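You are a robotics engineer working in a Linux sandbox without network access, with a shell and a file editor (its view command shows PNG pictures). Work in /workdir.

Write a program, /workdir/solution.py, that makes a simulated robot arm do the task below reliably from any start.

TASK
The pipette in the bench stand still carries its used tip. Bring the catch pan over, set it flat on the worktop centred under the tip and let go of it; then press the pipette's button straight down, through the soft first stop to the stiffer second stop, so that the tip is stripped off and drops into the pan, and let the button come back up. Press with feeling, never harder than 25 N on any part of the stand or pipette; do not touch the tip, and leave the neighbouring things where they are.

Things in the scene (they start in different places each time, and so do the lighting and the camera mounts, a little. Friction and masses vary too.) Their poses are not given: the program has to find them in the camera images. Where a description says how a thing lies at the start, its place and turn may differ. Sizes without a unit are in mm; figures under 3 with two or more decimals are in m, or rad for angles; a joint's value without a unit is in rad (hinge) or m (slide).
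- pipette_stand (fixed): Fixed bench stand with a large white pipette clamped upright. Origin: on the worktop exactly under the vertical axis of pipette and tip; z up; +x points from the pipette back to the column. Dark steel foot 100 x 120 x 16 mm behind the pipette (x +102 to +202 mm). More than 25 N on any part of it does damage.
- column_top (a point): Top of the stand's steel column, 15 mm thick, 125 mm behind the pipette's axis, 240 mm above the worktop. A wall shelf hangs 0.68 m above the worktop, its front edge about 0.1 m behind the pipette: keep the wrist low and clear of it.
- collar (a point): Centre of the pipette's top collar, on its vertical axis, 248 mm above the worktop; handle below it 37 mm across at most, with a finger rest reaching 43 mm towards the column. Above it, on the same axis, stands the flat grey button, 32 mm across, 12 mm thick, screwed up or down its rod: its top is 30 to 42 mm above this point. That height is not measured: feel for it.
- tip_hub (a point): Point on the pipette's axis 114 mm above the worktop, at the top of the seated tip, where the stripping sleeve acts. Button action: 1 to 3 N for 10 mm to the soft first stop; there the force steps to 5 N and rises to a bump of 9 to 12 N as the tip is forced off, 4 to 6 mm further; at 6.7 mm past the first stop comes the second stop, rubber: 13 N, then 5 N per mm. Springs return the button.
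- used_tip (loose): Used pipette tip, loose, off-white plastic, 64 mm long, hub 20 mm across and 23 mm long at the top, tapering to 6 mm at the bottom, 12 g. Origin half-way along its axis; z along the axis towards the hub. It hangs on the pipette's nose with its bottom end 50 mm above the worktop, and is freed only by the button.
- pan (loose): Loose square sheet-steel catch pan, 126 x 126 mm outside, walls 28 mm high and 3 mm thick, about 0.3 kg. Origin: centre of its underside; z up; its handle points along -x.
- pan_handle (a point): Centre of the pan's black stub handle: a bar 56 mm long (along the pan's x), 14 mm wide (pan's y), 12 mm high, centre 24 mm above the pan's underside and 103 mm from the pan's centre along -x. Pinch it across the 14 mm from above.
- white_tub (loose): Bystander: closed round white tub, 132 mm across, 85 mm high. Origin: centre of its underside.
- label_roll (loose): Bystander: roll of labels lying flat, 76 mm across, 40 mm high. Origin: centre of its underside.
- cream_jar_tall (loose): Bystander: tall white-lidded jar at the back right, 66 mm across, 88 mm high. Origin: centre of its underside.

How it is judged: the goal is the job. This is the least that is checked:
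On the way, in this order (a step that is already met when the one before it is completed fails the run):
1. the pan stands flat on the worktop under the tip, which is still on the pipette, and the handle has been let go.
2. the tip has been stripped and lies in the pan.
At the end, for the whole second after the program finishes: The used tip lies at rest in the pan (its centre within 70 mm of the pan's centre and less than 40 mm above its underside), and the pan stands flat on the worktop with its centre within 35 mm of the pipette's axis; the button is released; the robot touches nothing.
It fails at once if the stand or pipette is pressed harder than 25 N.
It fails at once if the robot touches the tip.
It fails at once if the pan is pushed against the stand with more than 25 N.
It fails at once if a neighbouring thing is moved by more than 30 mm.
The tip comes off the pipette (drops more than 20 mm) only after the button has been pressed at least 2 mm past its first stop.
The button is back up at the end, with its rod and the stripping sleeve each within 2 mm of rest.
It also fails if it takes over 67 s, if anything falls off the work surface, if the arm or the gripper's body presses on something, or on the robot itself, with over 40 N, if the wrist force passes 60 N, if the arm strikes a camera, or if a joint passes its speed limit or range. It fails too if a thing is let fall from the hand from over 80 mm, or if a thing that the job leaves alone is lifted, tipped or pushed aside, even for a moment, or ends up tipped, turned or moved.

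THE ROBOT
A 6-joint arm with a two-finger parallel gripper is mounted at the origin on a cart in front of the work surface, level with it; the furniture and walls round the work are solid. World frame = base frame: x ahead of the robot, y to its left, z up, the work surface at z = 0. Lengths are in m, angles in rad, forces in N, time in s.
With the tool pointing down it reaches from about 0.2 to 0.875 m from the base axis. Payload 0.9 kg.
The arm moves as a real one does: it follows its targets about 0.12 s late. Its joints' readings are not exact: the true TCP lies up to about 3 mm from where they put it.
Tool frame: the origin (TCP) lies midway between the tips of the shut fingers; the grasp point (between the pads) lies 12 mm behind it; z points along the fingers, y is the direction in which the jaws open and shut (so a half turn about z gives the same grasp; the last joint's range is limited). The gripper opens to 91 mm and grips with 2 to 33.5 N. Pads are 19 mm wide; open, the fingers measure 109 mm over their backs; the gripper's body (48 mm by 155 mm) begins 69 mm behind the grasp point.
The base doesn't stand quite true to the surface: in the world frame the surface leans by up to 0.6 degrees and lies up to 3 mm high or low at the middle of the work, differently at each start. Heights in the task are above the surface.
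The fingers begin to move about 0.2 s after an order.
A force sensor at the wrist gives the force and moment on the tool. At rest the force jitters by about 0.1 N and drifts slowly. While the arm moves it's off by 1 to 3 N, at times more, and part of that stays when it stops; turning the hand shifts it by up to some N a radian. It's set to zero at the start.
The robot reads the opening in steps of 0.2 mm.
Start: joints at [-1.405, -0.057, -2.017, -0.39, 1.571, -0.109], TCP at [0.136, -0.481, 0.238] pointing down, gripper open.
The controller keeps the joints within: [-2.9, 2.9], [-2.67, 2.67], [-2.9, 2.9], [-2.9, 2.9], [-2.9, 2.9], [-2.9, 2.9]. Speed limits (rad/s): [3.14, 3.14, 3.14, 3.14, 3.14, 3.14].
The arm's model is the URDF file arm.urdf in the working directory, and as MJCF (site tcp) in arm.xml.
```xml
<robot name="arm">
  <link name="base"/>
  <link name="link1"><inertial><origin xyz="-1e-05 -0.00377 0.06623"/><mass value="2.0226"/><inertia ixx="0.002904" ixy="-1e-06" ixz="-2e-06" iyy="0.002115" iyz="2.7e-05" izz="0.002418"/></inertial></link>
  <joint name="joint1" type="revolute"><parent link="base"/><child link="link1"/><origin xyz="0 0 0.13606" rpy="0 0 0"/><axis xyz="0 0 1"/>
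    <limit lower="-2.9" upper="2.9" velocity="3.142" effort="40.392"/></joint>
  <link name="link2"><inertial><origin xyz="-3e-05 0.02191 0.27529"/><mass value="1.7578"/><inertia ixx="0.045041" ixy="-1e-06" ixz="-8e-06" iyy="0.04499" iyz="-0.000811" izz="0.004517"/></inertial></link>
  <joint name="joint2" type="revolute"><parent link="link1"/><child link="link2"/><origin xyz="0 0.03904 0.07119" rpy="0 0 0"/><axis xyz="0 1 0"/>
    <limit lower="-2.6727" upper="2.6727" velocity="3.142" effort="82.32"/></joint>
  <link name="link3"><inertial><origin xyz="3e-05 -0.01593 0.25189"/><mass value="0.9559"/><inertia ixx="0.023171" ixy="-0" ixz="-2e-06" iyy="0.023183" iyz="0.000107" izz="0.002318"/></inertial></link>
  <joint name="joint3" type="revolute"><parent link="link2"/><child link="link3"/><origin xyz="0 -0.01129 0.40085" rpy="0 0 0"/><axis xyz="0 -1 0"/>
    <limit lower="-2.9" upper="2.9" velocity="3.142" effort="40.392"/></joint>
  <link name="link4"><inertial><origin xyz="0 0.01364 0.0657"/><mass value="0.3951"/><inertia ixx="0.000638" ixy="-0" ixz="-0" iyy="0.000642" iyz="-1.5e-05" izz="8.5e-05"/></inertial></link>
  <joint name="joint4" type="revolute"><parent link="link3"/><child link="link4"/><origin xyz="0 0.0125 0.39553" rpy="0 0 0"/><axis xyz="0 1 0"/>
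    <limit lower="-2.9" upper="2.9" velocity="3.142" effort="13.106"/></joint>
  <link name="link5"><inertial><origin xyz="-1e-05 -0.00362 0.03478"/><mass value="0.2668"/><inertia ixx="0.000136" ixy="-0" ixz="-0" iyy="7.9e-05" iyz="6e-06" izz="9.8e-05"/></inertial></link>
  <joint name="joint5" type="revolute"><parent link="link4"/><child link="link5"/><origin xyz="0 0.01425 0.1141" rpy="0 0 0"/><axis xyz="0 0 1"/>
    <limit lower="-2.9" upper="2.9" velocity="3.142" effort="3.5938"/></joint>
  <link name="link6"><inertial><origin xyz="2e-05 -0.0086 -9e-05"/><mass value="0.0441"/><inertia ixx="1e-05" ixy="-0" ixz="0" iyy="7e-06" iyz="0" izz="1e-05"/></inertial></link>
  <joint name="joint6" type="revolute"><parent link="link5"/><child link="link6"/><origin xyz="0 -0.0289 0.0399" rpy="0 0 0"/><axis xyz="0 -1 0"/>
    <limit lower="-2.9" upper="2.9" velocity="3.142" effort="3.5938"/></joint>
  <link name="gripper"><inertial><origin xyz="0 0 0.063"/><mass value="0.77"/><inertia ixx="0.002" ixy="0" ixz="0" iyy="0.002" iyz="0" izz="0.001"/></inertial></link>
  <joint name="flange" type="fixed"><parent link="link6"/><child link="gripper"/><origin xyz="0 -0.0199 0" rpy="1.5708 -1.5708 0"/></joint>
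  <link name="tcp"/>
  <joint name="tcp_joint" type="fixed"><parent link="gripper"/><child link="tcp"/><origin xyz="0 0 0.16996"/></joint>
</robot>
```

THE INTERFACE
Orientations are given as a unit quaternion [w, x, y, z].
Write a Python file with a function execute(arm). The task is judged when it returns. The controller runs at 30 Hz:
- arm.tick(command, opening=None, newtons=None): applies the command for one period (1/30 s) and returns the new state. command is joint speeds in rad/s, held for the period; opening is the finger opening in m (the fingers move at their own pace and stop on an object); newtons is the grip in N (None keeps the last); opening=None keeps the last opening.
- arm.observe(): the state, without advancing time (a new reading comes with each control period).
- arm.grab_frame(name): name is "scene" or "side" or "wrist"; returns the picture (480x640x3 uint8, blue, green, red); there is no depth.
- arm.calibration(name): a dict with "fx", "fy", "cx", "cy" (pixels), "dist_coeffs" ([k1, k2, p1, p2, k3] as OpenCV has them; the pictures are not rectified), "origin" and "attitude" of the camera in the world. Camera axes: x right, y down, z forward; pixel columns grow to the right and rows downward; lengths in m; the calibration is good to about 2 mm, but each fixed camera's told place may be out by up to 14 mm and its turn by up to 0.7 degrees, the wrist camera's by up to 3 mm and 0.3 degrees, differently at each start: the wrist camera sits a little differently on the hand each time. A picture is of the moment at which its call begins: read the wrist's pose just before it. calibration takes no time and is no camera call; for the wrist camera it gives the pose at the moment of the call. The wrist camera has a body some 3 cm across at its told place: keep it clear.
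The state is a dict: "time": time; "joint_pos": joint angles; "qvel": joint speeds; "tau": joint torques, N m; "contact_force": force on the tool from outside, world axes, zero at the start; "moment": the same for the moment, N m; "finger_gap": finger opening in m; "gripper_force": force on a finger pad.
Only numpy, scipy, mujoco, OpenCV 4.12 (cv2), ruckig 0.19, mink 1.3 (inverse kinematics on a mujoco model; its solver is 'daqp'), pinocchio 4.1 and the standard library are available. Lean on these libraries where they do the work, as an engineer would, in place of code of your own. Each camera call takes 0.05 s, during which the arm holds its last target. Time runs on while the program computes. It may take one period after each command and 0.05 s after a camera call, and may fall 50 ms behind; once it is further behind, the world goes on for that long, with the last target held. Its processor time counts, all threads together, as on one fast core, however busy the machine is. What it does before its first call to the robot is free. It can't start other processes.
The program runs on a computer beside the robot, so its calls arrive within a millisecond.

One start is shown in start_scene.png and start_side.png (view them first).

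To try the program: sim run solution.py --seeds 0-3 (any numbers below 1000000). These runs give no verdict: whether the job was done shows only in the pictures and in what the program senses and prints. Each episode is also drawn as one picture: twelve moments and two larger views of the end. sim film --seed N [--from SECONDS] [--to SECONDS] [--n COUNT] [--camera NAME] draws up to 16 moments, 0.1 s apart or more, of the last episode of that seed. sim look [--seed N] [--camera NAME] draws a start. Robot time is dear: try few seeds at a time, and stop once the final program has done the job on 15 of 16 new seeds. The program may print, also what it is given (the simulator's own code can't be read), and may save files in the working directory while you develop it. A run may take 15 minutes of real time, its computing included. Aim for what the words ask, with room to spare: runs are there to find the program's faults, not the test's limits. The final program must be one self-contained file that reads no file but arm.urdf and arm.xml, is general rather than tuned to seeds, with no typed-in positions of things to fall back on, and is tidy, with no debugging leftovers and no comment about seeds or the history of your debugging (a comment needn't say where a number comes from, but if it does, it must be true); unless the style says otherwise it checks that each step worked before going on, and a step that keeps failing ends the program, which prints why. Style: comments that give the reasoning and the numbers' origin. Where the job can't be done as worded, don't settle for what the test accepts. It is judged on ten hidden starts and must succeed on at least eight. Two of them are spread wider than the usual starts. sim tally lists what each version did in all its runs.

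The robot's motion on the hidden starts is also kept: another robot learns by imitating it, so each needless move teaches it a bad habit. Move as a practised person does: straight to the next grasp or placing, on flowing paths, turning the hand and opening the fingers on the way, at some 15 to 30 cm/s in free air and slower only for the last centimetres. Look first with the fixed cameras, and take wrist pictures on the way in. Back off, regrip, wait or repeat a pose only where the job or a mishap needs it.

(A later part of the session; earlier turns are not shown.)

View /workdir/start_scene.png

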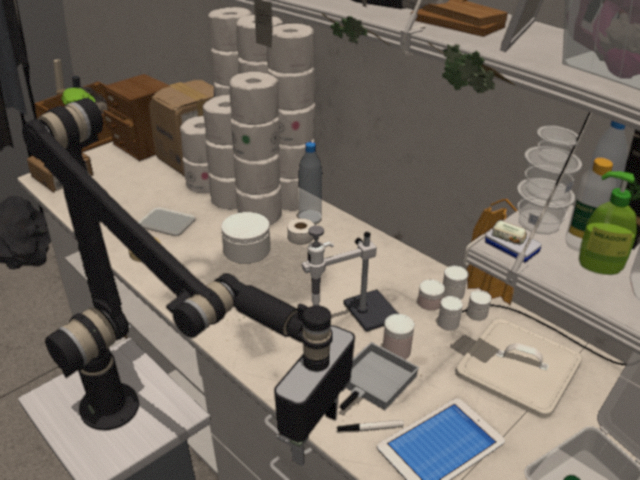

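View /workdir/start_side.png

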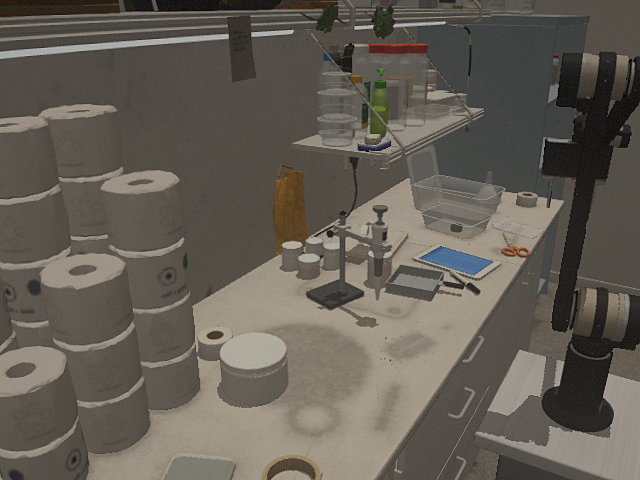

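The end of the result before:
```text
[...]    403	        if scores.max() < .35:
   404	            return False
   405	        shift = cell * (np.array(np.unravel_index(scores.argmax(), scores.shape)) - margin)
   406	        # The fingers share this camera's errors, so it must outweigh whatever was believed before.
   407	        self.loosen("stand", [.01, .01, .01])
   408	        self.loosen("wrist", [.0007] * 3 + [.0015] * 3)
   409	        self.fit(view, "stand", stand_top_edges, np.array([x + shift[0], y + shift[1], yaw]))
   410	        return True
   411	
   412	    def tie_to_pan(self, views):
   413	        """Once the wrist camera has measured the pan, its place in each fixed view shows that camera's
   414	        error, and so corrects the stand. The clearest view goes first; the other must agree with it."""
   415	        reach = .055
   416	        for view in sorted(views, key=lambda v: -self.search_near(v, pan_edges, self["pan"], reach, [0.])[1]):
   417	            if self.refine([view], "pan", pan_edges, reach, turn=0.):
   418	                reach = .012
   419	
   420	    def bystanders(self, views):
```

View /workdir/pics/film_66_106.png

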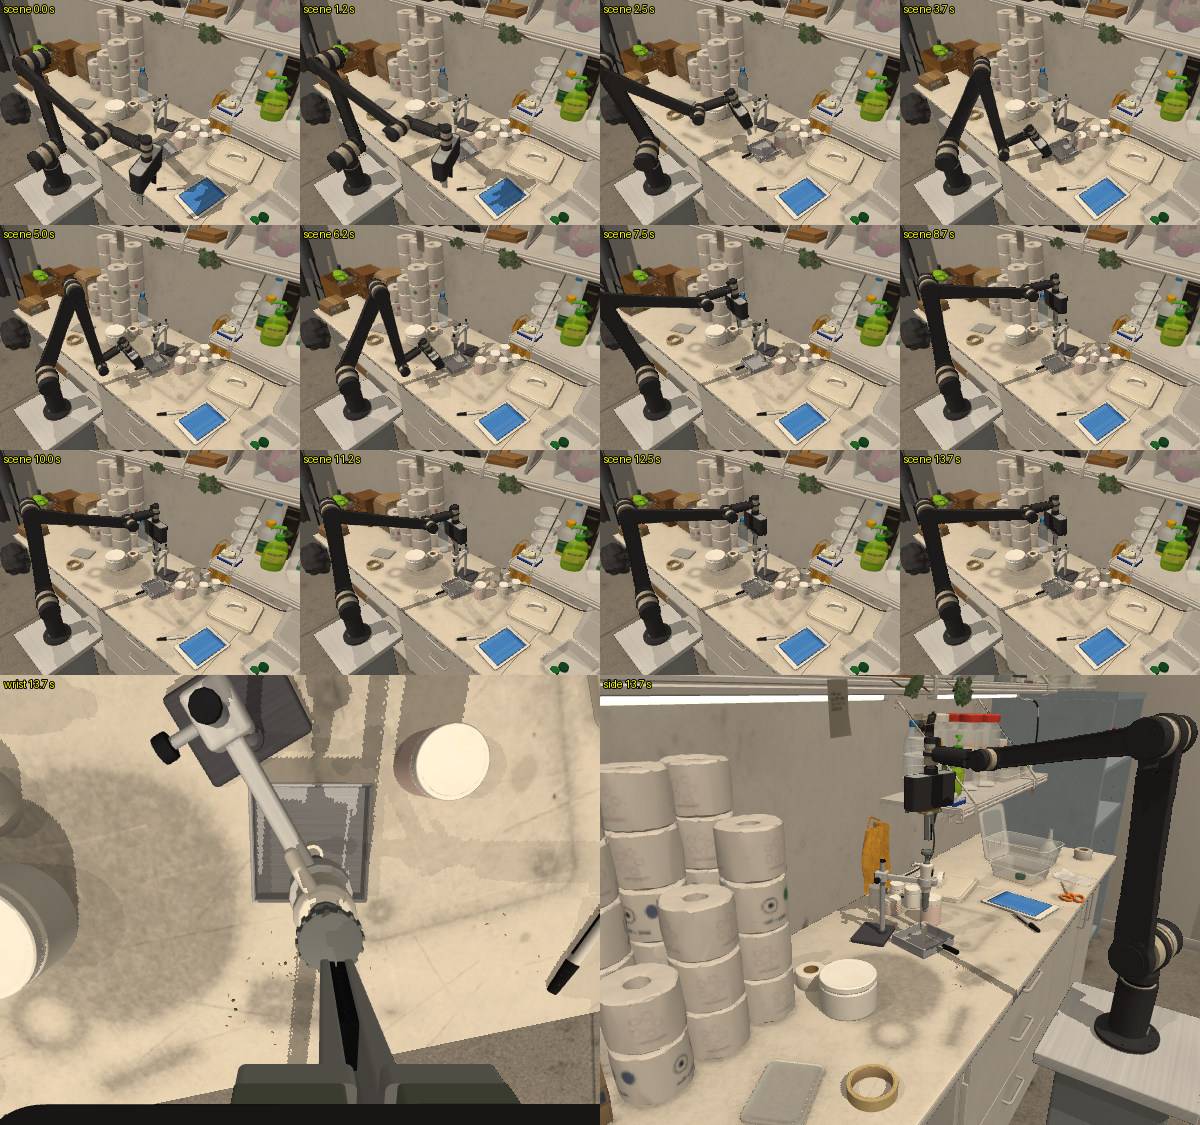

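```bash
cd /workdir; python - <<'E'
s=open('solution.py').read()
def rep(a,b):
    global s
    assert s.count(a)==1,(a,s.count(a)); s=s.replace(a,b)
rep("from its front edge to the limit of the arm's reach.","from its front edge to nearly the arm's full reach.")
rep("# only 103 mm ahead","# only 100 mm ahead")
rep("OPENING = .044                       # 15 mm of play","OPENING = .040                       # 13 mm of play")
rep("which the readings miss by the arm's sag of some 3 mm.","which the first readings miss by some 3 mm at the TCP.")
rep("leaves the elbow about 0.1 rad short of its limit","leaves the elbow some 0.05 rad short of its limit")
rep("at 0.09 m the\n    elbow is folded to its limit. From the arm's model at the lean of 22 degrees: the wrist's centre is\n    0.18 m behind the pan's, and that joint another 0.145 m towards the base.","at about 0.09 m\n    the elbow is folded to its limit. From the arm's model at the lean of 22 degrees: the wrist's centre\n    is 0.18 m behind the pan's, and that joint another 0.145 m towards the base.")
rep("# The hand comes upright only once its camera is above the pipette, at a TCP height of 0.15 m.","# The hand comes upright gradually, so that its camera swings over the pipette well above the button.")
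rep("seen from the side it covers over 100 pixels.","in full view it covers 100 pixels or more.")
rep("mink.ConfigurationLimit(model)","mink.ConfigurationLimit(model, min_distance_from_limits=.02)")
rep('''        scores = cv2.matchTemplate(edginess, (rim / rim.sum() - 2 * face / face.sum()).astype(np.float32), cv2.TM_CCORR)
        if scores.max() < .35:
''','''        template = (rim / rim.sum() - 2 * face / face.sum()).astype(np.float32)
        scores = cv2.matchTemplate(edginess, template, cv2.TM_CCORR)
        if scores.max() < .35:  # in pictures the button scores 0.6 to 0.8, its surroundings up to this
''')
rep('''            self.body.integrate_inplace(mink.solve_ik(self.body, [self.task], 1., "daqp", 1e-6, limits=self.limits), 1.)
''','''            move = mink.solve_ik(self.body, [self.task], 1., "daqp", 1e-6, limits=self.limits)
            self.body.integrate_inplace(move, 1.)
''')
rep('''"Done: the tip lies in the pan,''','''"Done: the tip is in the pan,''')
rep("                + .05 * np.abs(shapes[:, 4]) + .15 * np.abs(shapes[:, 5])\n                + .1","                + .05 * np.abs(shapes[:, 4]) + .15 * np.abs(shapes[:, 5]) + .1")
open('solution.py','w').write(s)
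E
cat solution.py - > dev/faults.py <<'E'

_look=Robot.look;_n=[0]
def look(self,name):
    v=_look(self,name)
    if name=='wrist':
        _n[0]+=1
        if _n[0]==1:v.shade[:]=4.
    return v
Robot.look=look
_pc=plan_carry;_c=[0]
def plan_carry(pan,end,axis,cyl):
    _c[0]+=1
    return _pc(pan,end+(np.array([-.015,.018]) if _c[0]==1 else 0),axis,cyl)
_press=Job.press;_p=[0]
def press(self):
    global PRESS_FORCE
    _p[0]+=1;PRESS_FORCE=3. if _p[0]==1 else 16.
    return _press(self)
Job.press=press
E
sim run dev/faults.py --seeds 3; sed -n '/^class Robot/,$p' solution.py | sed -n '105,400p'
```

```text
seed 3: ran (30.12 s, 1.12 s of it while the program computed)
  peaks (forces smoothed over 0.04 s; joint_speed as a share of its limit): {'wrist_N': 16.95, 'joint_speed': 0.53}
  printed:
    Trouble: the wrist camera does not find the pan.
    Trouble: the pan does not stand under the tip.
    Trouble: the tip stays on at the second stop.
    Done: the tip is in the pan, which stands 1 mm from the pipette's axis.
seed 3 drawn, picture: /workdir/pics/film_67_3.png
1 run

# The pan and the hand that holds it, as boxes in the pan's frame: centre x, y; half x, y; bottom, top.
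# The hand's boxes enclose the stated sizes at the lean of 22 degrees.
CARRIED = np.array([[0., 0., .063, .063, 0., .028],          # pan
                    [-.105, 0., .042, .035, .008, .090],     # handle and fingers, opened to let go
                    [-.150, 0., .046, .078, .078, .230],     # gripper's body
                    [-.076, .015, .018, .018, .162, .198]], np.float32)  # wrist camera

# The stand as upright cylinders in its own frame: x, y, radius, bottom, top. The clamp's sizes were
# measured in pictures. The foot is a fence of points along its outline.
STAND = np.array([[0., 0., .010, .050, .114], [0., 0., .019, .114, .290],       # tip, pipette
                  [-.025, 0., .012, .185, .205], [.045, 0., .025, .185, .245],  # clamp's lug, finger rest
                  [.085, 0., .020, .185, .205], [.125, 0., .008, 0., .240]]     # clamp's arm, column
                 + [[.102, y, 0., 0., .016] for y in (-.03, 0., .03)]
                 + [[x, y, 0., 0., .016] for x in (.102, .135, .168, .202) for y in (-.06, .06)])

# Points on the hand in the tool frame: finger tips, finger roots, outline of the body, camera.
HAND = np.array([[0., y, z] for y in (-.035, .035) for z in (0., -.04)]
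                + [[x, y, z] for x in (-.024, .024) for y in np.linspace(-.078, .078, 7) for z in (-.081, -.13)]
                + [[.096, -.015, -.135]])

TIGHT, ROOMY = .008, .022  # gaps: the least that covers the errors of seeing, and a comfortable one
MOST_CRAMP = .035          # see cramp(): leaves the elbow some 0.05 rad short of its limit


def stand_cylinders(stand):
    return np.column_stack([STAND[:, :2] @ rot_z(stand[2])[:2, :2].T + stand[:2], STAND[:, 2:]])


def plan_reach(start, goal, stand):
    """Path of the empty hand to the handle. It ends with a straight drop, from which the wrist camera
    sees the whole pan; it swings higher, or nearer the base, only if the pipette is in the way."""
    above = goal + raised(.23)
    cylinders = stand_cylinders(stand)

    def path_via(height, pull_in):
        via = (start + above) / 2
        via[:2] *= 1 - pull_in / np.linalg.norm(via[:2])
        via[2] = height
        via[4] = start[4]  # leaning late keeps the wrist away from the base
        return curve(start, via, above, goal + raised(.12), goal)

    def room(path):
        points = np.vstack([pose[:3] + HAND @ hand_axes(*pose[3:]).T for pose in path[10::5]])
        beside = np.linalg.norm(points[:, None, :2] - cylinders[:, :2], axis=-1) - cylinders[:, 2]
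        return np.maximum(beside, points[:, 2:] - cylinders[:, 4]).min()

    paths = [path_via(*via) for via in ((.27, 0.), (.27, .05), (.36, 0.), (.36, .05), (.42, .08))]
    return max(paths, key=lambda path: min(room(path), .045))  # ample for the fixed cameras' errors


def clearance(pan_poses, cylinders):
    """Least gap between the carried boxes and the cylinders, for pan poses (x, y, z, yaw). A vertical
    gap counts double, because heights are known better than places."""
    x, y, z, yaw = np.moveaxis(pan_poses.astype(np.float32), -1, 0)[..., None]
    cx, cy, radius, bottom, top = cylinders.astype(np.float32).T
    ahead = (cx - x) * np.cos(yaw) + (cy - y) * np.sin(yaw)
    left = (cy - y) * np.cos(yaw) - (cx - x) * np.sin(yaw)
    gaps = []
    for bx, by, half_x, half_y, low, high in CARRIED:
        dx, dy = np.abs(ahead - bx) - half_x, np.abs(left - by) - half_y
        beside = (np.sqrt(np.maximum(dx, 0) ** 2 + np.maximum(dy, 0) ** 2)
                  + np.minimum(np.maximum(dx, dy), 0) - radius)
        gaps.append(np.maximum(beside, 2 * np.maximum(z + low - top, bottom - z - high)))
    return np.min(gaps, 0).min(-1)


def cramp(pan_poses):
    """How much nearer than 0.15 m the wrist's first joint comes to the base's axis; at about 0.09 m
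    the elbow is folded to its limit. From the arm's model at the lean of 22 degrees: the wrist's centre
    is 0.18 m behind the pan's, and that joint another 0.145 m towards the base."""
    heading = np.stack([np.cos(pan_poses[..., 3]), np.sin(pan_poses[..., 3])], -1)
    return np.maximum(.15 - (np.linalg.norm(pan_poses[..., :2] - .18 * heading, axis=-1) - .145), 0)


def resting_place(axis, cylinders):
    """The pipette's axis, or the nearest place to it where the pan fits between the neighbours."""
    radius, direction, yaw = (a.ravel() for a in np.meshgrid(
        np.linspace(0, MOST_OFF_CENTRE, 11), np.arange(24) * np.pi / 12, YAWS[2:-2], indexing="ij"))
    poses = np.column_stack([axis[0] + radius * np.cos(direction), axis[1] + radius * np.sin(direction), 0 * yaw, yaw])
    gaps = np.where(cramp(poses) < MOST_CRAMP, clearance(poses, cylinders), -1.)
    if gaps.max() < 0:
        raise Failed("a neighbour stands where the pan must go, and it may not be moved")
    return poses[np.minimum(gaps, TIGHT).argmax(), :2]  # the first of equals is the nearest


def carry_curves(start, end, axis, shapes, n):
    """Pan poses (x, y, z, yaw) from `start` (x, y, yaw) to `end` (x, y): straight up at first, along a
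    cubic curve, and low under the tip. A row of `shapes` holds the shifts of the curve's two inner
    control points, the turn, a swivel that is undone again on the way, and the height."""
    s = smoothstep(np.linspace(0, 1, n))[:, None]
    xy = (start[:2] + s * (end - start[:2])
          + 3 * s * (1 - s) * ((1 - s) * shapes[:, None, 0:2] + s * shapes[:, None, 2:4]))
    turn, swivel, height = shapes.T[4:, :, None]
    gone, to_axis, to_go = (np.linalg.norm(xy - point, axis=-1) for point in (start[:2], axis, end))
    # The tip's hub comes over the pan's corner at 0.10 m from its centre: be low before that.
    z = SLIDE_HEIGHT + (height - SLIDE_HEIGHT) * smoothstep((to_axis - .115) / (.04 + .5 * height))
    z *= np.tanh(gone / (.015 + .2 * height)) ** .4
    z *= 1 - .4 * np.exp(-to_go / .005)  # begin to sink; the rest of the way down is made by feel
    turned = smoothstep(s.T / .9)
    return np.dstack([xy, z, start[2] + turned * turn + 4 * turned * (1 - turned) * swivel])


def plan_carry(pan, end, axis, cylinders):
    """The shortest, least turning carry that leaves room round everything and suits the arm."""
    def cost(shapes):
        shapes = shapes.T
        paths = carry_curves(pan, end, axis, shapes, 30)
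        gaps = clearance(paths, cylinders)
        # The pan may start closer to a neighbour than it should ever come again.
        allowed = np.minimum(TIGHT, gaps[:, :1] + .3 * np.linalg.norm(paths[..., :2] - pan[:2], axis=-1))
        cramped = cramp(paths).max(1)
        off_radial = np.abs(paths[:, -1, 3] - np.arctan2(axis[1], axis[0]))
        # In metres of detour: the weights put safety first, then room, then the arm's posture.
        return (np.linalg.norm(np.diff(paths, axis=1) * Robot.METRES_PER_UNIT[:4], axis=-1).sum(1)
                + .05 * np.abs(shapes[:, 4]) + .15 * np.abs(shapes[:, 5]) + .1 * np.linalg.norm(shapes[:, :4], axis=1)
                + .5 * np.maximum(off_radial - 1., 0) + 3. * cramped
                + 2000. * np.mean(np.maximum(ROOMY - gaps, 0) ** 2, 1)
                + 50. * np.maximum(allowed - gaps, 0).max(1) + 50. * np.maximum(cramped - MOST_CRAMP, 0))

    bounds = [(-.3, .1), (-.2, .2)] * 2 + [(-1.4, 1.4), (-1., 1.), (.025, .11)]  # detours on the robot's side
    best = differential_evolution(cost, bounds, x0=[0.] * 6 + [.026], popsize=10, maxiter=100, tol=.002,
                                  vectorized=True, updating="deferred", polish=False, seed=0)
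    path = carry_curves(pan, end, axis, best.x[None], 200)[0]
    gaps = clearance(path, cylinders)
    return path if gaps.min() > min(gaps[0], 0.) - .002 and cramp(path).max() < MOST_CRAMP + .01 else None


# ------------------------------------------------------------------------------------------ the job

class Job:
    def __init__(self, robot):
        self.robot, self.scene = robot, Scene()
        self.views = []           # the fixed cameras' pictures from before the pan is touched
        self.wrist_view = None    # the wrist camera's, from above the pan
        self.spot = None          # where the pan is to stand, from the pipette's axis
        self.button_seen = False

    def hand_on_handle(self, x, y, z, yaw):
        """The hand's pose for holding the pan at this pose in the bench frame."""
        grasp = self.scene.to_world(np.array([x, y, z]) + rot_z(yaw) @ GRASP)
        return np.r_[grasp + PAD_DEPTH * hand_axes(yaw, LEAN)[:, 2], yaw, LEAN]

    def grasp_pose(self):
        x, y, yaw = self.scene["pan"]
        return self.hand_on_handle(x, y, 0., yaw)

    def on_axis(self, height):
        """The upright hand's pose on the pipette's axis, turned as it is now."""
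        return np.r_[self.scene.to_world(np.append(self.scene["stand"][:2], height)), self.robot.pose[3], 0.]

    def obstacles(self, views):
        return np.vstack([stand_cylinders(self.scene["stand"]), self.scene.bystanders(views)])

    def survey(self):
        self.views = self.robot.look_fixed()
        self.scene.find_stand(self.views)
        self.scene.find_pan(self.views)
        resting_place(self.scene["stand"][:2], self.obstacles(self.views))  # if there is none, stop before moving

    def reach_for_pan(self):
        """Bring the open fingers round the handle; stop short of it if the wrist camera sees no pan."""
        robot, scene = self.robot, self.scene
        seen = False

        def on_picture(view):
            nonlocal seen
            seen = scene.refine([view], "pan", pan_edges, .06, turn=.35)
            self.wrist_view = view
            return self.grasp_pose() + raised(0. if seen else .1)

        robot.opening = OPENING
        robot.follow(plan_reach(robot.pose, self.grasp_pose(), scene["stand"]), look_at=.13, on_picture=on_picture)
        return seen

    def has_handle(self):
        state = self.robot.state
        return state["gripper_force"] > GRIP / 2 and abs(state["finger_gap"] - HANDLE_WIDTH) < .003

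    def let_go(self):
        robot = self.robot
        robot.opening = OPENING
        robot.hold(1., lambda: robot.state["finger_gap"] > HANDLE_WIDTH + .008)
        if robot.state["finger_gap"] < HANDLE_WIDTH + .008:
            raise Failed("the fingers do not open")

    def carry_pan(self):
        """Pinch the handle, carry the pan under the tip, set it down and let go."""
        robot, scene = self.robot, self.scene
        robot.opening = 0.
        robot.hold(DT)
        # The fingers take 0.45 s to shut, which is time enough to plan.
        scene.tie_to_pan(self.views)
        axis, cylinders = scene["stand"][:2], self.obstacles(self.views + [self.wrist_view])
        end = resting_place(axis, cylinders)
        path = plan_carry(scene["pan"], end, axis, cylinders)
        if path is None:
            self.let_go()
            robot.rise(.1)
            raise Failed("there is no way to the pipette that leaves the neighbours alone")
        self.spot = end - axis
        robot.hold(1., lambda: robot.state["gripper_force"] > .9 * GRIP)
        done = self.has_handle()
        if done:
            hand = np.array([self.hand_on_handle(*pose) for pose in path])
            robot.follow(hand - hand[0] + robot.pose, speed=.22)
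            done = self.set_down() and self.has_handle()
            scene.restart("pan", path[-1, [0, 1, 3]])
        self.let_go()
        return done

    def set_down(self):
        """Sink until the worktop takes twice the pan's 3 N of weight: only then is it flat, for its
        sagging far edge touches first."""
        robot = self.robot
        carried, lowest = robot.force()[2], robot.pose[2] - .022
        while robot.pose[2] > lowest:
            robot.creep([0., 0., -.018])
            if robot.force()[2] - carried > 6.:
                return True
        return False

    def rise_to_button(self):
        """Go from the handle to just above the button, checking on the way that the pan stands right."""
        robot, scene = self.robot, self.scene
        start, goal, placed = robot.pose, self.on_axis(READY_HEIGHT), False

        def on_picture(view):
            nonlocal placed
            self.button_seen = scene.find_button(view)
            if scene.refine([view], "pan", pan_edges, .04, turn=.1):
                # Placing scatters by some 5 mm; 15 mm means a mishap.
                off = scene["pan"][:2] - scene["stand"][:2]
                placed = np.linalg.norm(off - self.spot) < .015 and np.linalg.norm(off) < .032
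            return self.on_axis(READY_HEIGHT if placed and self.button_seen else CLEAR_HEIGHT)

        def over_handle(height, lean):
            return np.r_[start[:2], height, start[3], lean]

        # The hand comes upright gradually, so that its camera swings over the pipette well above the button.
        robot.follow(curve(start, start + raised(.12), over_handle(.26, LEAN / 2), over_handle(.345, 0.),
                           goal + raised(.05), goal),
                     end_speed=PRESS_SPEED, look_at=.07, on_picture=on_picture, shut_above=.08)
        return placed

    def place_pan(self):
        for _ in range(TRIES):
            if not self.reach_for_pan():
                trouble = "the wrist camera does not find the pan"
            elif not self.carry_pan():
                trouble = "the fingers do not hold the pan's handle"
                self.robot.rise(.1)
            elif not self.rise_to_button():
                trouble = "the pan does not stand under the tip"
            else:
                return
            print(f"Trouble: {trouble}.")
            self.views = self.robot.look_fixed()
            self.scene.find_pan(self.views)
        raise Failed(trouble)

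    def aim_again(self):
        """Draw back to where the wrist camera sees the button past the fingers, and come in again."""
        robot = self.robot
        back = self.on_axis(.345) - np.r_[.06 * rot_z(robot.pose[3])[:, 0], 0., 0.]
        robot.follow(curve(robot.pose, self.on_axis(.345), back))
        self.button_seen = self.scene.find_button(robot.look("wrist"))
        if self.button_seen:
            robot.follow(curve(back, self.on_axis(.345), self.on_axis(READY_HEIGHT)), end_speed=PRESS_SPEED)

    def press(self):
        """Push the button down to its second stop and let it up again. Returns whether that stop was
        felt, and the fixed cameras' pictures from before the tip could drop."""
        robot = self.robot
        before, readings = [], []
        for name in FIXED_CAMERAS:  # the first 4 mm: still in free air or on the softest part of the spring
            for _ in range(3):
                robot.creep([0., 0., -PRESS_SPEED])
                readings.append(robot.force())
            before.append(robot.look(name))
        zero = np.median(readings, axis=0)
        # The second stop lies 16.7 mm under the button's top, at 0.261 to 0.273; the heights here may
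        # be some 8 mm out. The collar, at 0.248, is just beyond.
        lowest, highest = self.on_axis(.251)[2], self.on_axis(.281)[2]
        felt = False
        for _ in range(round(8. / DT)):
            force, height = robot.force() - zero, robot.tcp(robot.state["joint_pos"])[0][2]
            felt = force[2] > PRESS_FORCE and height < highest
            if force[2] > PRESS_FORCE or np.linalg.norm(force) > 20. or height < lowest:
                break
            # Slower as the force rises, so that the arm's lag adds only a newton or two. The loaded arm
            # also flexes sideways; giving way to the side force keeps the push straight.
            down = np.clip(.0012 * (PRESS_FORCE + 3. - force[2]), .003, PRESS_SPEED)
            aside = .0008 * (force[:2] - np.clip(force[:2], -1., 1.))
            robot.creep([*aside, -down])
        robot.follow(curve(robot.pose, np.r_[robot.pose[:2], self.on_axis(CLEAR_HEIGHT)[2:]]), speed=.1)
```

```bash
cd /workdir; python - <<'E'
s=open('solution.py').read()
def rep(a,b):
    global s
    assert s.count(a)==1,(a,s.count(a)); s=s.replace(a,b)
rep('''where the pan fits between the neighbours."""''','''where the pan fits between the neighbours, or None."""''')
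rep('''    if gaps.max() < 0:
        raise Failed("a neighbour stands where the pan must go, and it may not be moved")
''','''    if gaps.max() < 0:
        return None
''')
rep('''        resting_place(self.scene["stand"][:2], self.obstacles(self.views))  # if there is none, stop before moving
''','''        if resting_place(self.scene["stand"][:2], self.obstacles(self.views)) is None:
            raise Failed("a neighbour stands where the pan must go, and it may not be moved")
''')
rep('''path = plan_carry(scene["pan"], end, axis, cylinders)''','''path = None if end is None else plan_carry(scene["pan"], end, axis, cylinders)''')
rep('''leaves room round everything and suits the arm."""''','''leaves room round everything and suits the arm, or None."""''')
open('solution.py','w').write(s)
E
awk 'length>120{print FNR}' solution.py; sim run solution.py --seeds 5000-5007 | tee data/f1.txt
```

```text
seed 5000: ran (16.32 s, 0.75 s of it while the program computed)
  peaks (forces smoothed over 0.04 s; joint_speed as a share of its limit): {'wrist_N': 16.83, 'joint_speed': 0.48}
  printed:
    Done: the tip is in the pan, which stands 5 mm from the pipette's axis.
seed 5001: ran (14.2 s, 0.73 s of it while the program computed)
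  peaks (forces smoothed over 0.04 s; joint_speed as a share of its limit): {'wrist_N': 16.9, 'joint_speed': 0.51}
  printed:
    Done: the tip is in the pan, which stands 6 mm from the pipette's axis.
seed 5002: ran (14.82 s, 0.78 s of it while the program computed)
  peaks (forces smoothed over 0.04 s; joint_speed as a share of its limit): {'wrist_N': 16.64, 'joint_speed': 0.59}
  printed:
    Done: the tip is in the pan, which stands 4 mm from the pipette's axis.
seed 5003: ran (15.95 s, 0.68 s of it while the program computed)
  peaks (forces smoothed over 0.04 s; joint_speed as a share of its limit): {'wrist_N': 17.18, 'joint_speed': 0.51}
  printed:
    Done: the tip is in the pan, which stands 6 mm from the pipette's axis.
seed 5004: ran (14.62 s, 0.72 s of it while the program computed)
  peaks (forces smoothed over 0.04 s; joint_speed as a share of its limit): {'wrist_N': 16.58, 'joint_speed': 0.62}
  printed:
    Done: the tip is in the pan, which stands 6 mm from the pipette's axis.
seed 5005: ran (14.87 s, 0.71 s of it while the program computed)
  peaks (forces smoothed over 0.04 s; joint_speed as a share of its limit): {'wrist_N': 16.68, 'joint_speed': 0.48}
  printed:
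    Done: the tip is in the pan, which stands 5 mm from the pipette's axis.
seed 5006: ran (14.21 s, 0.78 s of it while the program computed)
  peaks (forces smoothed over 0.04 s; joint_speed as a share of its limit): {'wrist_N': 16.87, 'joint_speed': 0.6}
  printed:
    Done: the tip is in the pan, which stands 5 mm from the pipette's axis.
seed 5007: ran (15.44 s, 0.68 s of it while the program computed)
  peaks (forces smoothed over 0.04 s; joint_speed as a share of its limit): {'wrist_N': 16.85, 'joint_speed': 0.62}
  printed:
    Done: the tip is in the pan, which stands 3 mm from the pipette's axis.
seed 5000 drawn, picture: /workdir/pics/film_75_5000.png
seed 5001 drawn, picture: /workdir/pics/film_75_5001.png
seed 5002 drawn, picture: /workdir/pics/film_75_5002.png
seed 5003 drawn, picture: /workdir/pics/film_75_5003.png
seed 5004 drawn, picture: /workdir/pics/film_75_5004.png
seed 5005 drawn, picture: /workdir/pics/film_75_5005.png
seed 5006 drawn, picture: /workdir/pics/film_75_5006.png
seed 5007 drawn, picture: /workdir/pics/film_75_5007.png
8 run
```

```bash
cd /workdir; sim run solution.py --seeds 5008-5015 | tee data/f2.txt | grep -v drawn; python - <<'E'
import glob,cv2,numpy as np
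T=[]
for s in range(5000,5016):
    im=cv2.imread(sorted(glob.glob(f'pics/film_*_{s}.png'))[-1])
    side=cv2.resize(im[675+150:675+370,600+160:600+440],None,fx=1.5,fy=1.5,interpolation=cv2.INTER_CUBIC)
    a,b=im[70:200,70:260],im[450+70:450+200,900+70:900+260]
    d=np.dstack([cv2.cvtColor(b,6),cv2.cvtColor(b,6),cv2.cvtColor(a,6)])
    T.append(cv2.putText(np.vstack([side,cv2.resize(d,(420,287),interpolation=cv2.INTER_CUBIC)]),str(s),(5,20),0,.7,(0,0,255),2))
for k in(0,1):cv2.imwrite(f'pics/fin{k}.png',np.vstack([np.hstack(T[8*k+i:8*k+i+4]) for i in(0,4)]))
E
```

View /workdir/pics/fin0.png

View /workdir/pics/fin1.png

```text
seed 5008: ran (15.92 s, 0.76 s of it while the program computed)
  peaks (forces smoothed over 0.04 s; joint_speed as a share of its limit): {'wrist_N': 16.31, 'joint_speed': 0.63}
  printed:
    Done: the tip is in the pan, which stands 4 mm from the pipette's axis.
seed 5009: ran (14.14 s, 0.74 s of it while the program computed)
  peaks (forces smoothed over 0.04 s; joint_speed as a share of its limit): {'wrist_N': 16.8, 'joint_speed': 0.5}
  printed:
    Done: the tip is in the pan, which stands 6 mm from the pipette's axis.
seed 5010: ran (14.12 s, 0.78 s of it while the program computed)
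  peaks (forces smoothed over 0.04 s; joint_speed as a share of its limit): {'wrist_N': 16.87, 'joint_speed': 0.48}
  printed:
    Done: the tip is in the pan, which stands 3 mm from the pipette's axis.
seed 5011: ran (13.85 s, 0.62 s of it while the program computed)
  peaks (forces smoothed over 0.04 s; joint_speed as a share of its limit): {'wrist_N': 16.67, 'joint_speed': 0.47}
  printed:
    Done: the tip is in the pan, which stands 7 mm from the pipette's axis.
seed 5012: ran (16.02 s, 0.72 s of it while the program computed)
  peaks (forces smoothed over 0.04 s; joint_speed as a share of its limit): {'wrist_N': 16.82, 'joint_speed': 0.6}
  printed:
    Done: the tip is in the pan, which stands 6 mm from the pipette's axis.
seed 5013: ran (15.87 s, 0.78 s of it while the program computed)
  peaks (forces smoothed over 0.04 s; joint_speed as a share of its limit): {'wrist_N': 16.54, 'joint_speed': 0.41}
  printed:
    Done: the tip is in the pan, which stands 4 mm from the pipette's axis.
seed 5014: ran (15.42 s, 0.68 s of it while the program computed)
  peaks (forces smoothed over 0.04 s; joint_speed as a share of its limit): {'wrist_N': 16.88, 'joint_speed': 0.56}
  printed:
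    Done: the tip is in the pan, which stands 5 mm from the pipette's axis.
seed 5015: ran (14.34 s, 0.71 s of it while the program computed)
  peaks (forces smoothed over 0.04 s; joint_speed as a share of its limit): {'wrist_N': 16.89, 'joint_speed': 0.57}
  printed:
    Done: the tip is in the pan, which stands 4 mm from the pipette's axis.
8 run
```

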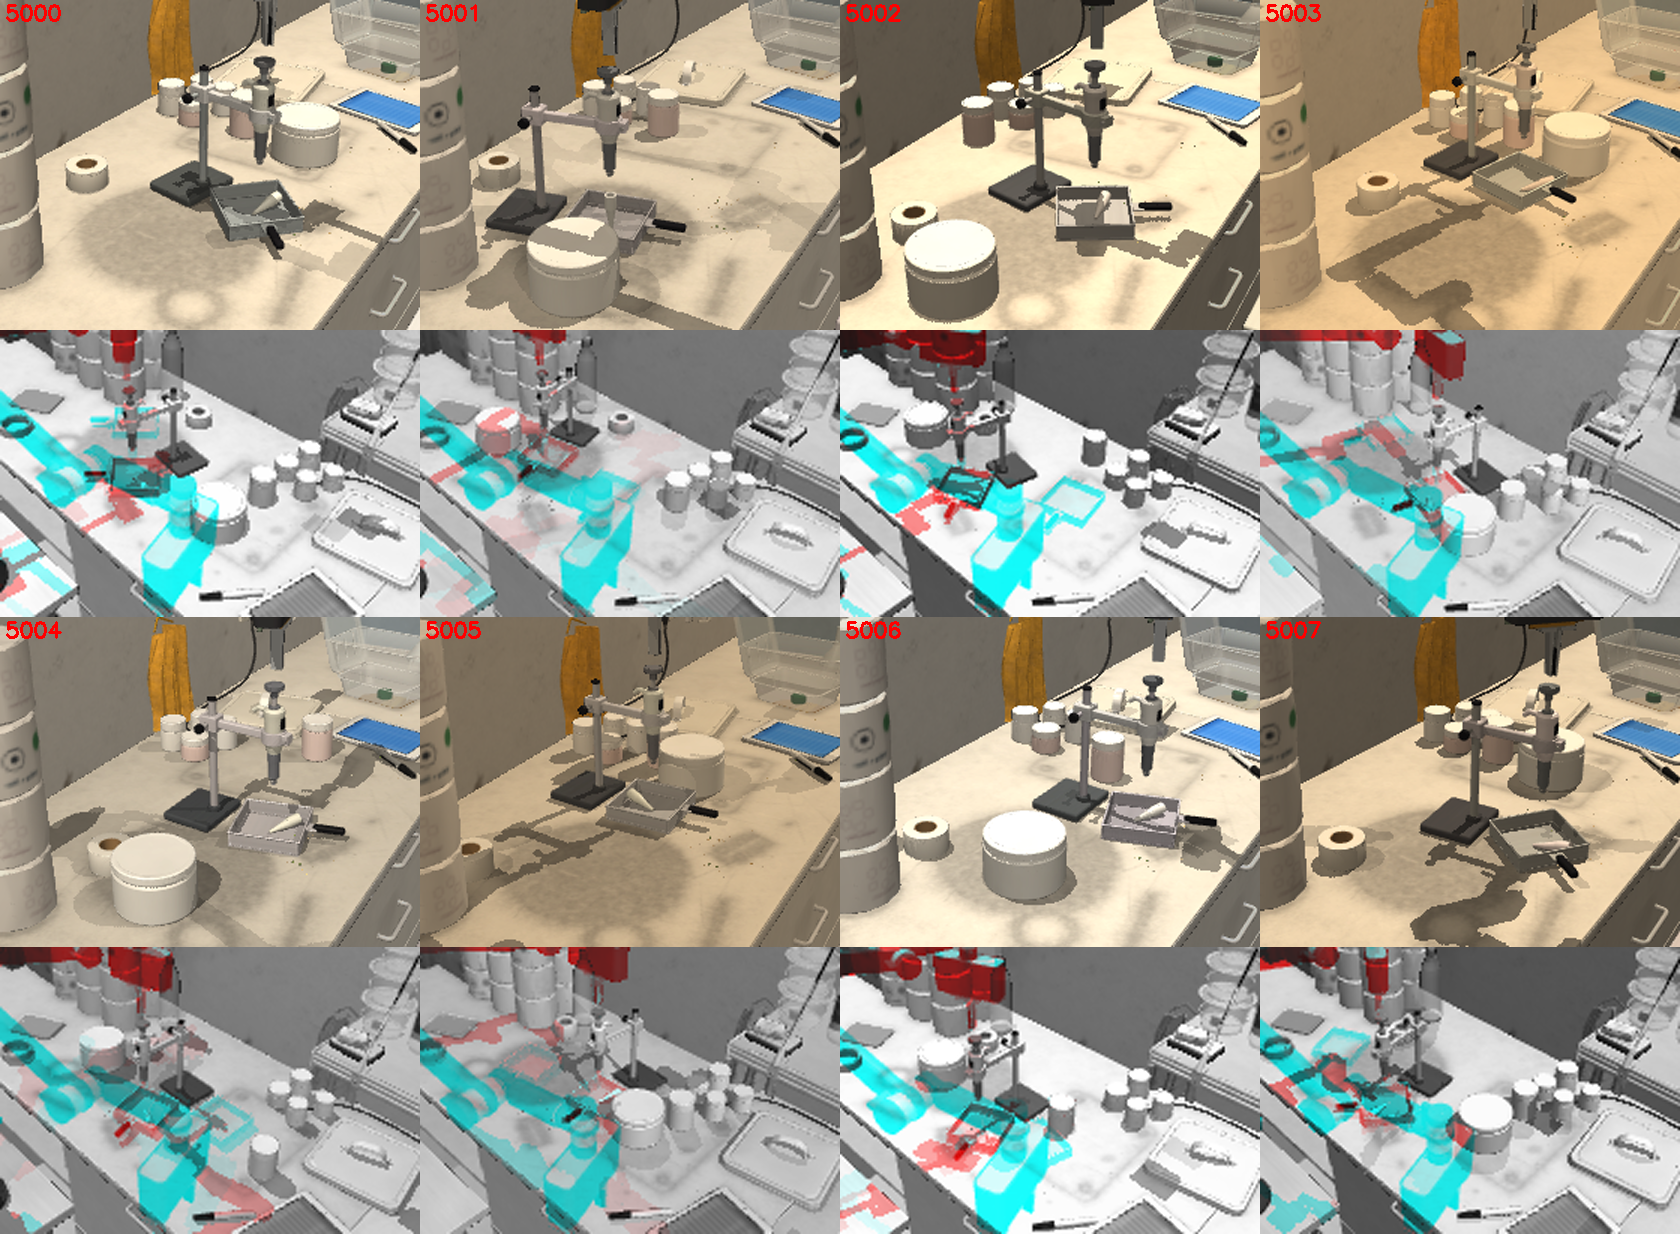

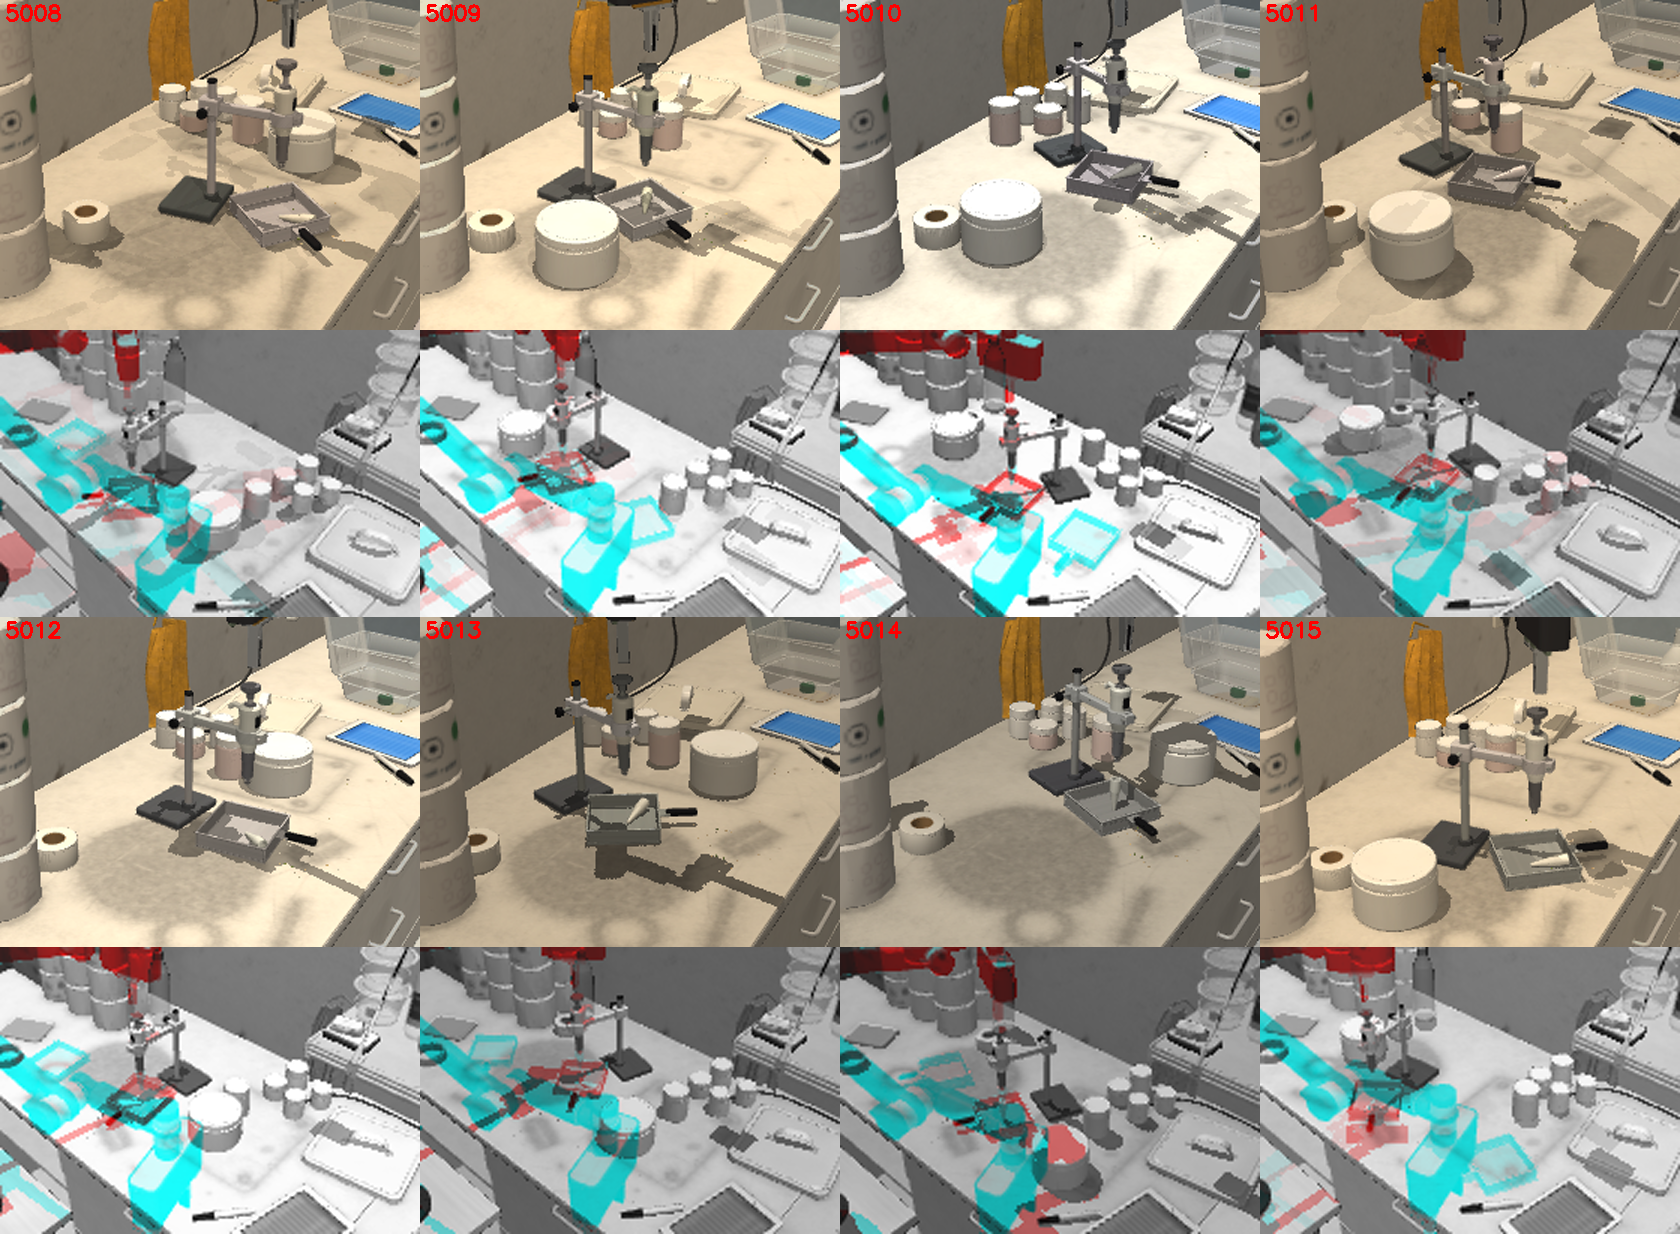

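```bash
cd /workdir; sim run solution.py --seeds 8; sim tally solution.py | tail -25; grep -n -i -E "dbg|seed|print|todo" solution.py
```

```text
seed 8: ran (1.93 s, 0.53 s of it while the program computed)
  peaks (forces smoothed over 0.04 s; joint_speed as a share of its limit): {'wrist_N': 0.12, 'joint_speed': 0.0}
  printed:
    Stopped: a neighbour stands where the pan must go, and it may not be moved.
1 run
version 1, dev/probe0.py: 56 runs, on seeds 0-23,100-131; peak wrist force 0 N, highest fall 0 mm, largest shift of a thing to be left alone 0 mm
version 2, dev/logged.py: 1 runs, on seeds 1; peak wrist force 11 N, highest fall 23 mm, largest shift of a thing to be left alone 0 mm
version 3, dev/logged.py: 4 runs, on seeds 0,2,16,117; peak wrist force 17 N, highest fall 34 mm, largest shift of a thing to be left alone 0 mm
version 4, dev/logged.py: 5 runs, on seeds 18,101,106,114,117; peak wrist force 17 N, highest fall 30 mm, largest shift of a thing to be left alone 0 mm
version 5, dev/faults.py: 1 runs, on seeds 3; peak wrist force 17 N, highest fall 22 mm, largest shift of a thing to be left alone 0 mm
version 6, solution.py as it stands: 17 runs, on seeds 8,5000-5015; peak wrist force 17 N, highest fall 33 mm, largest shift of a thing to be left alone 0 mm
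692:                                  vectorized=True, updating="deferred", polish=False, seed=0)
827:            print(f"Trouble: {trouble}.")
906:            print(f"Trouble: {trouble}.")
914:        print(f"Done: the tip is in the pan, which stands {1000 * off_centre:.0f} mm from the pipette's axis"
922:        print(f"Stopped: {reason}.")
```

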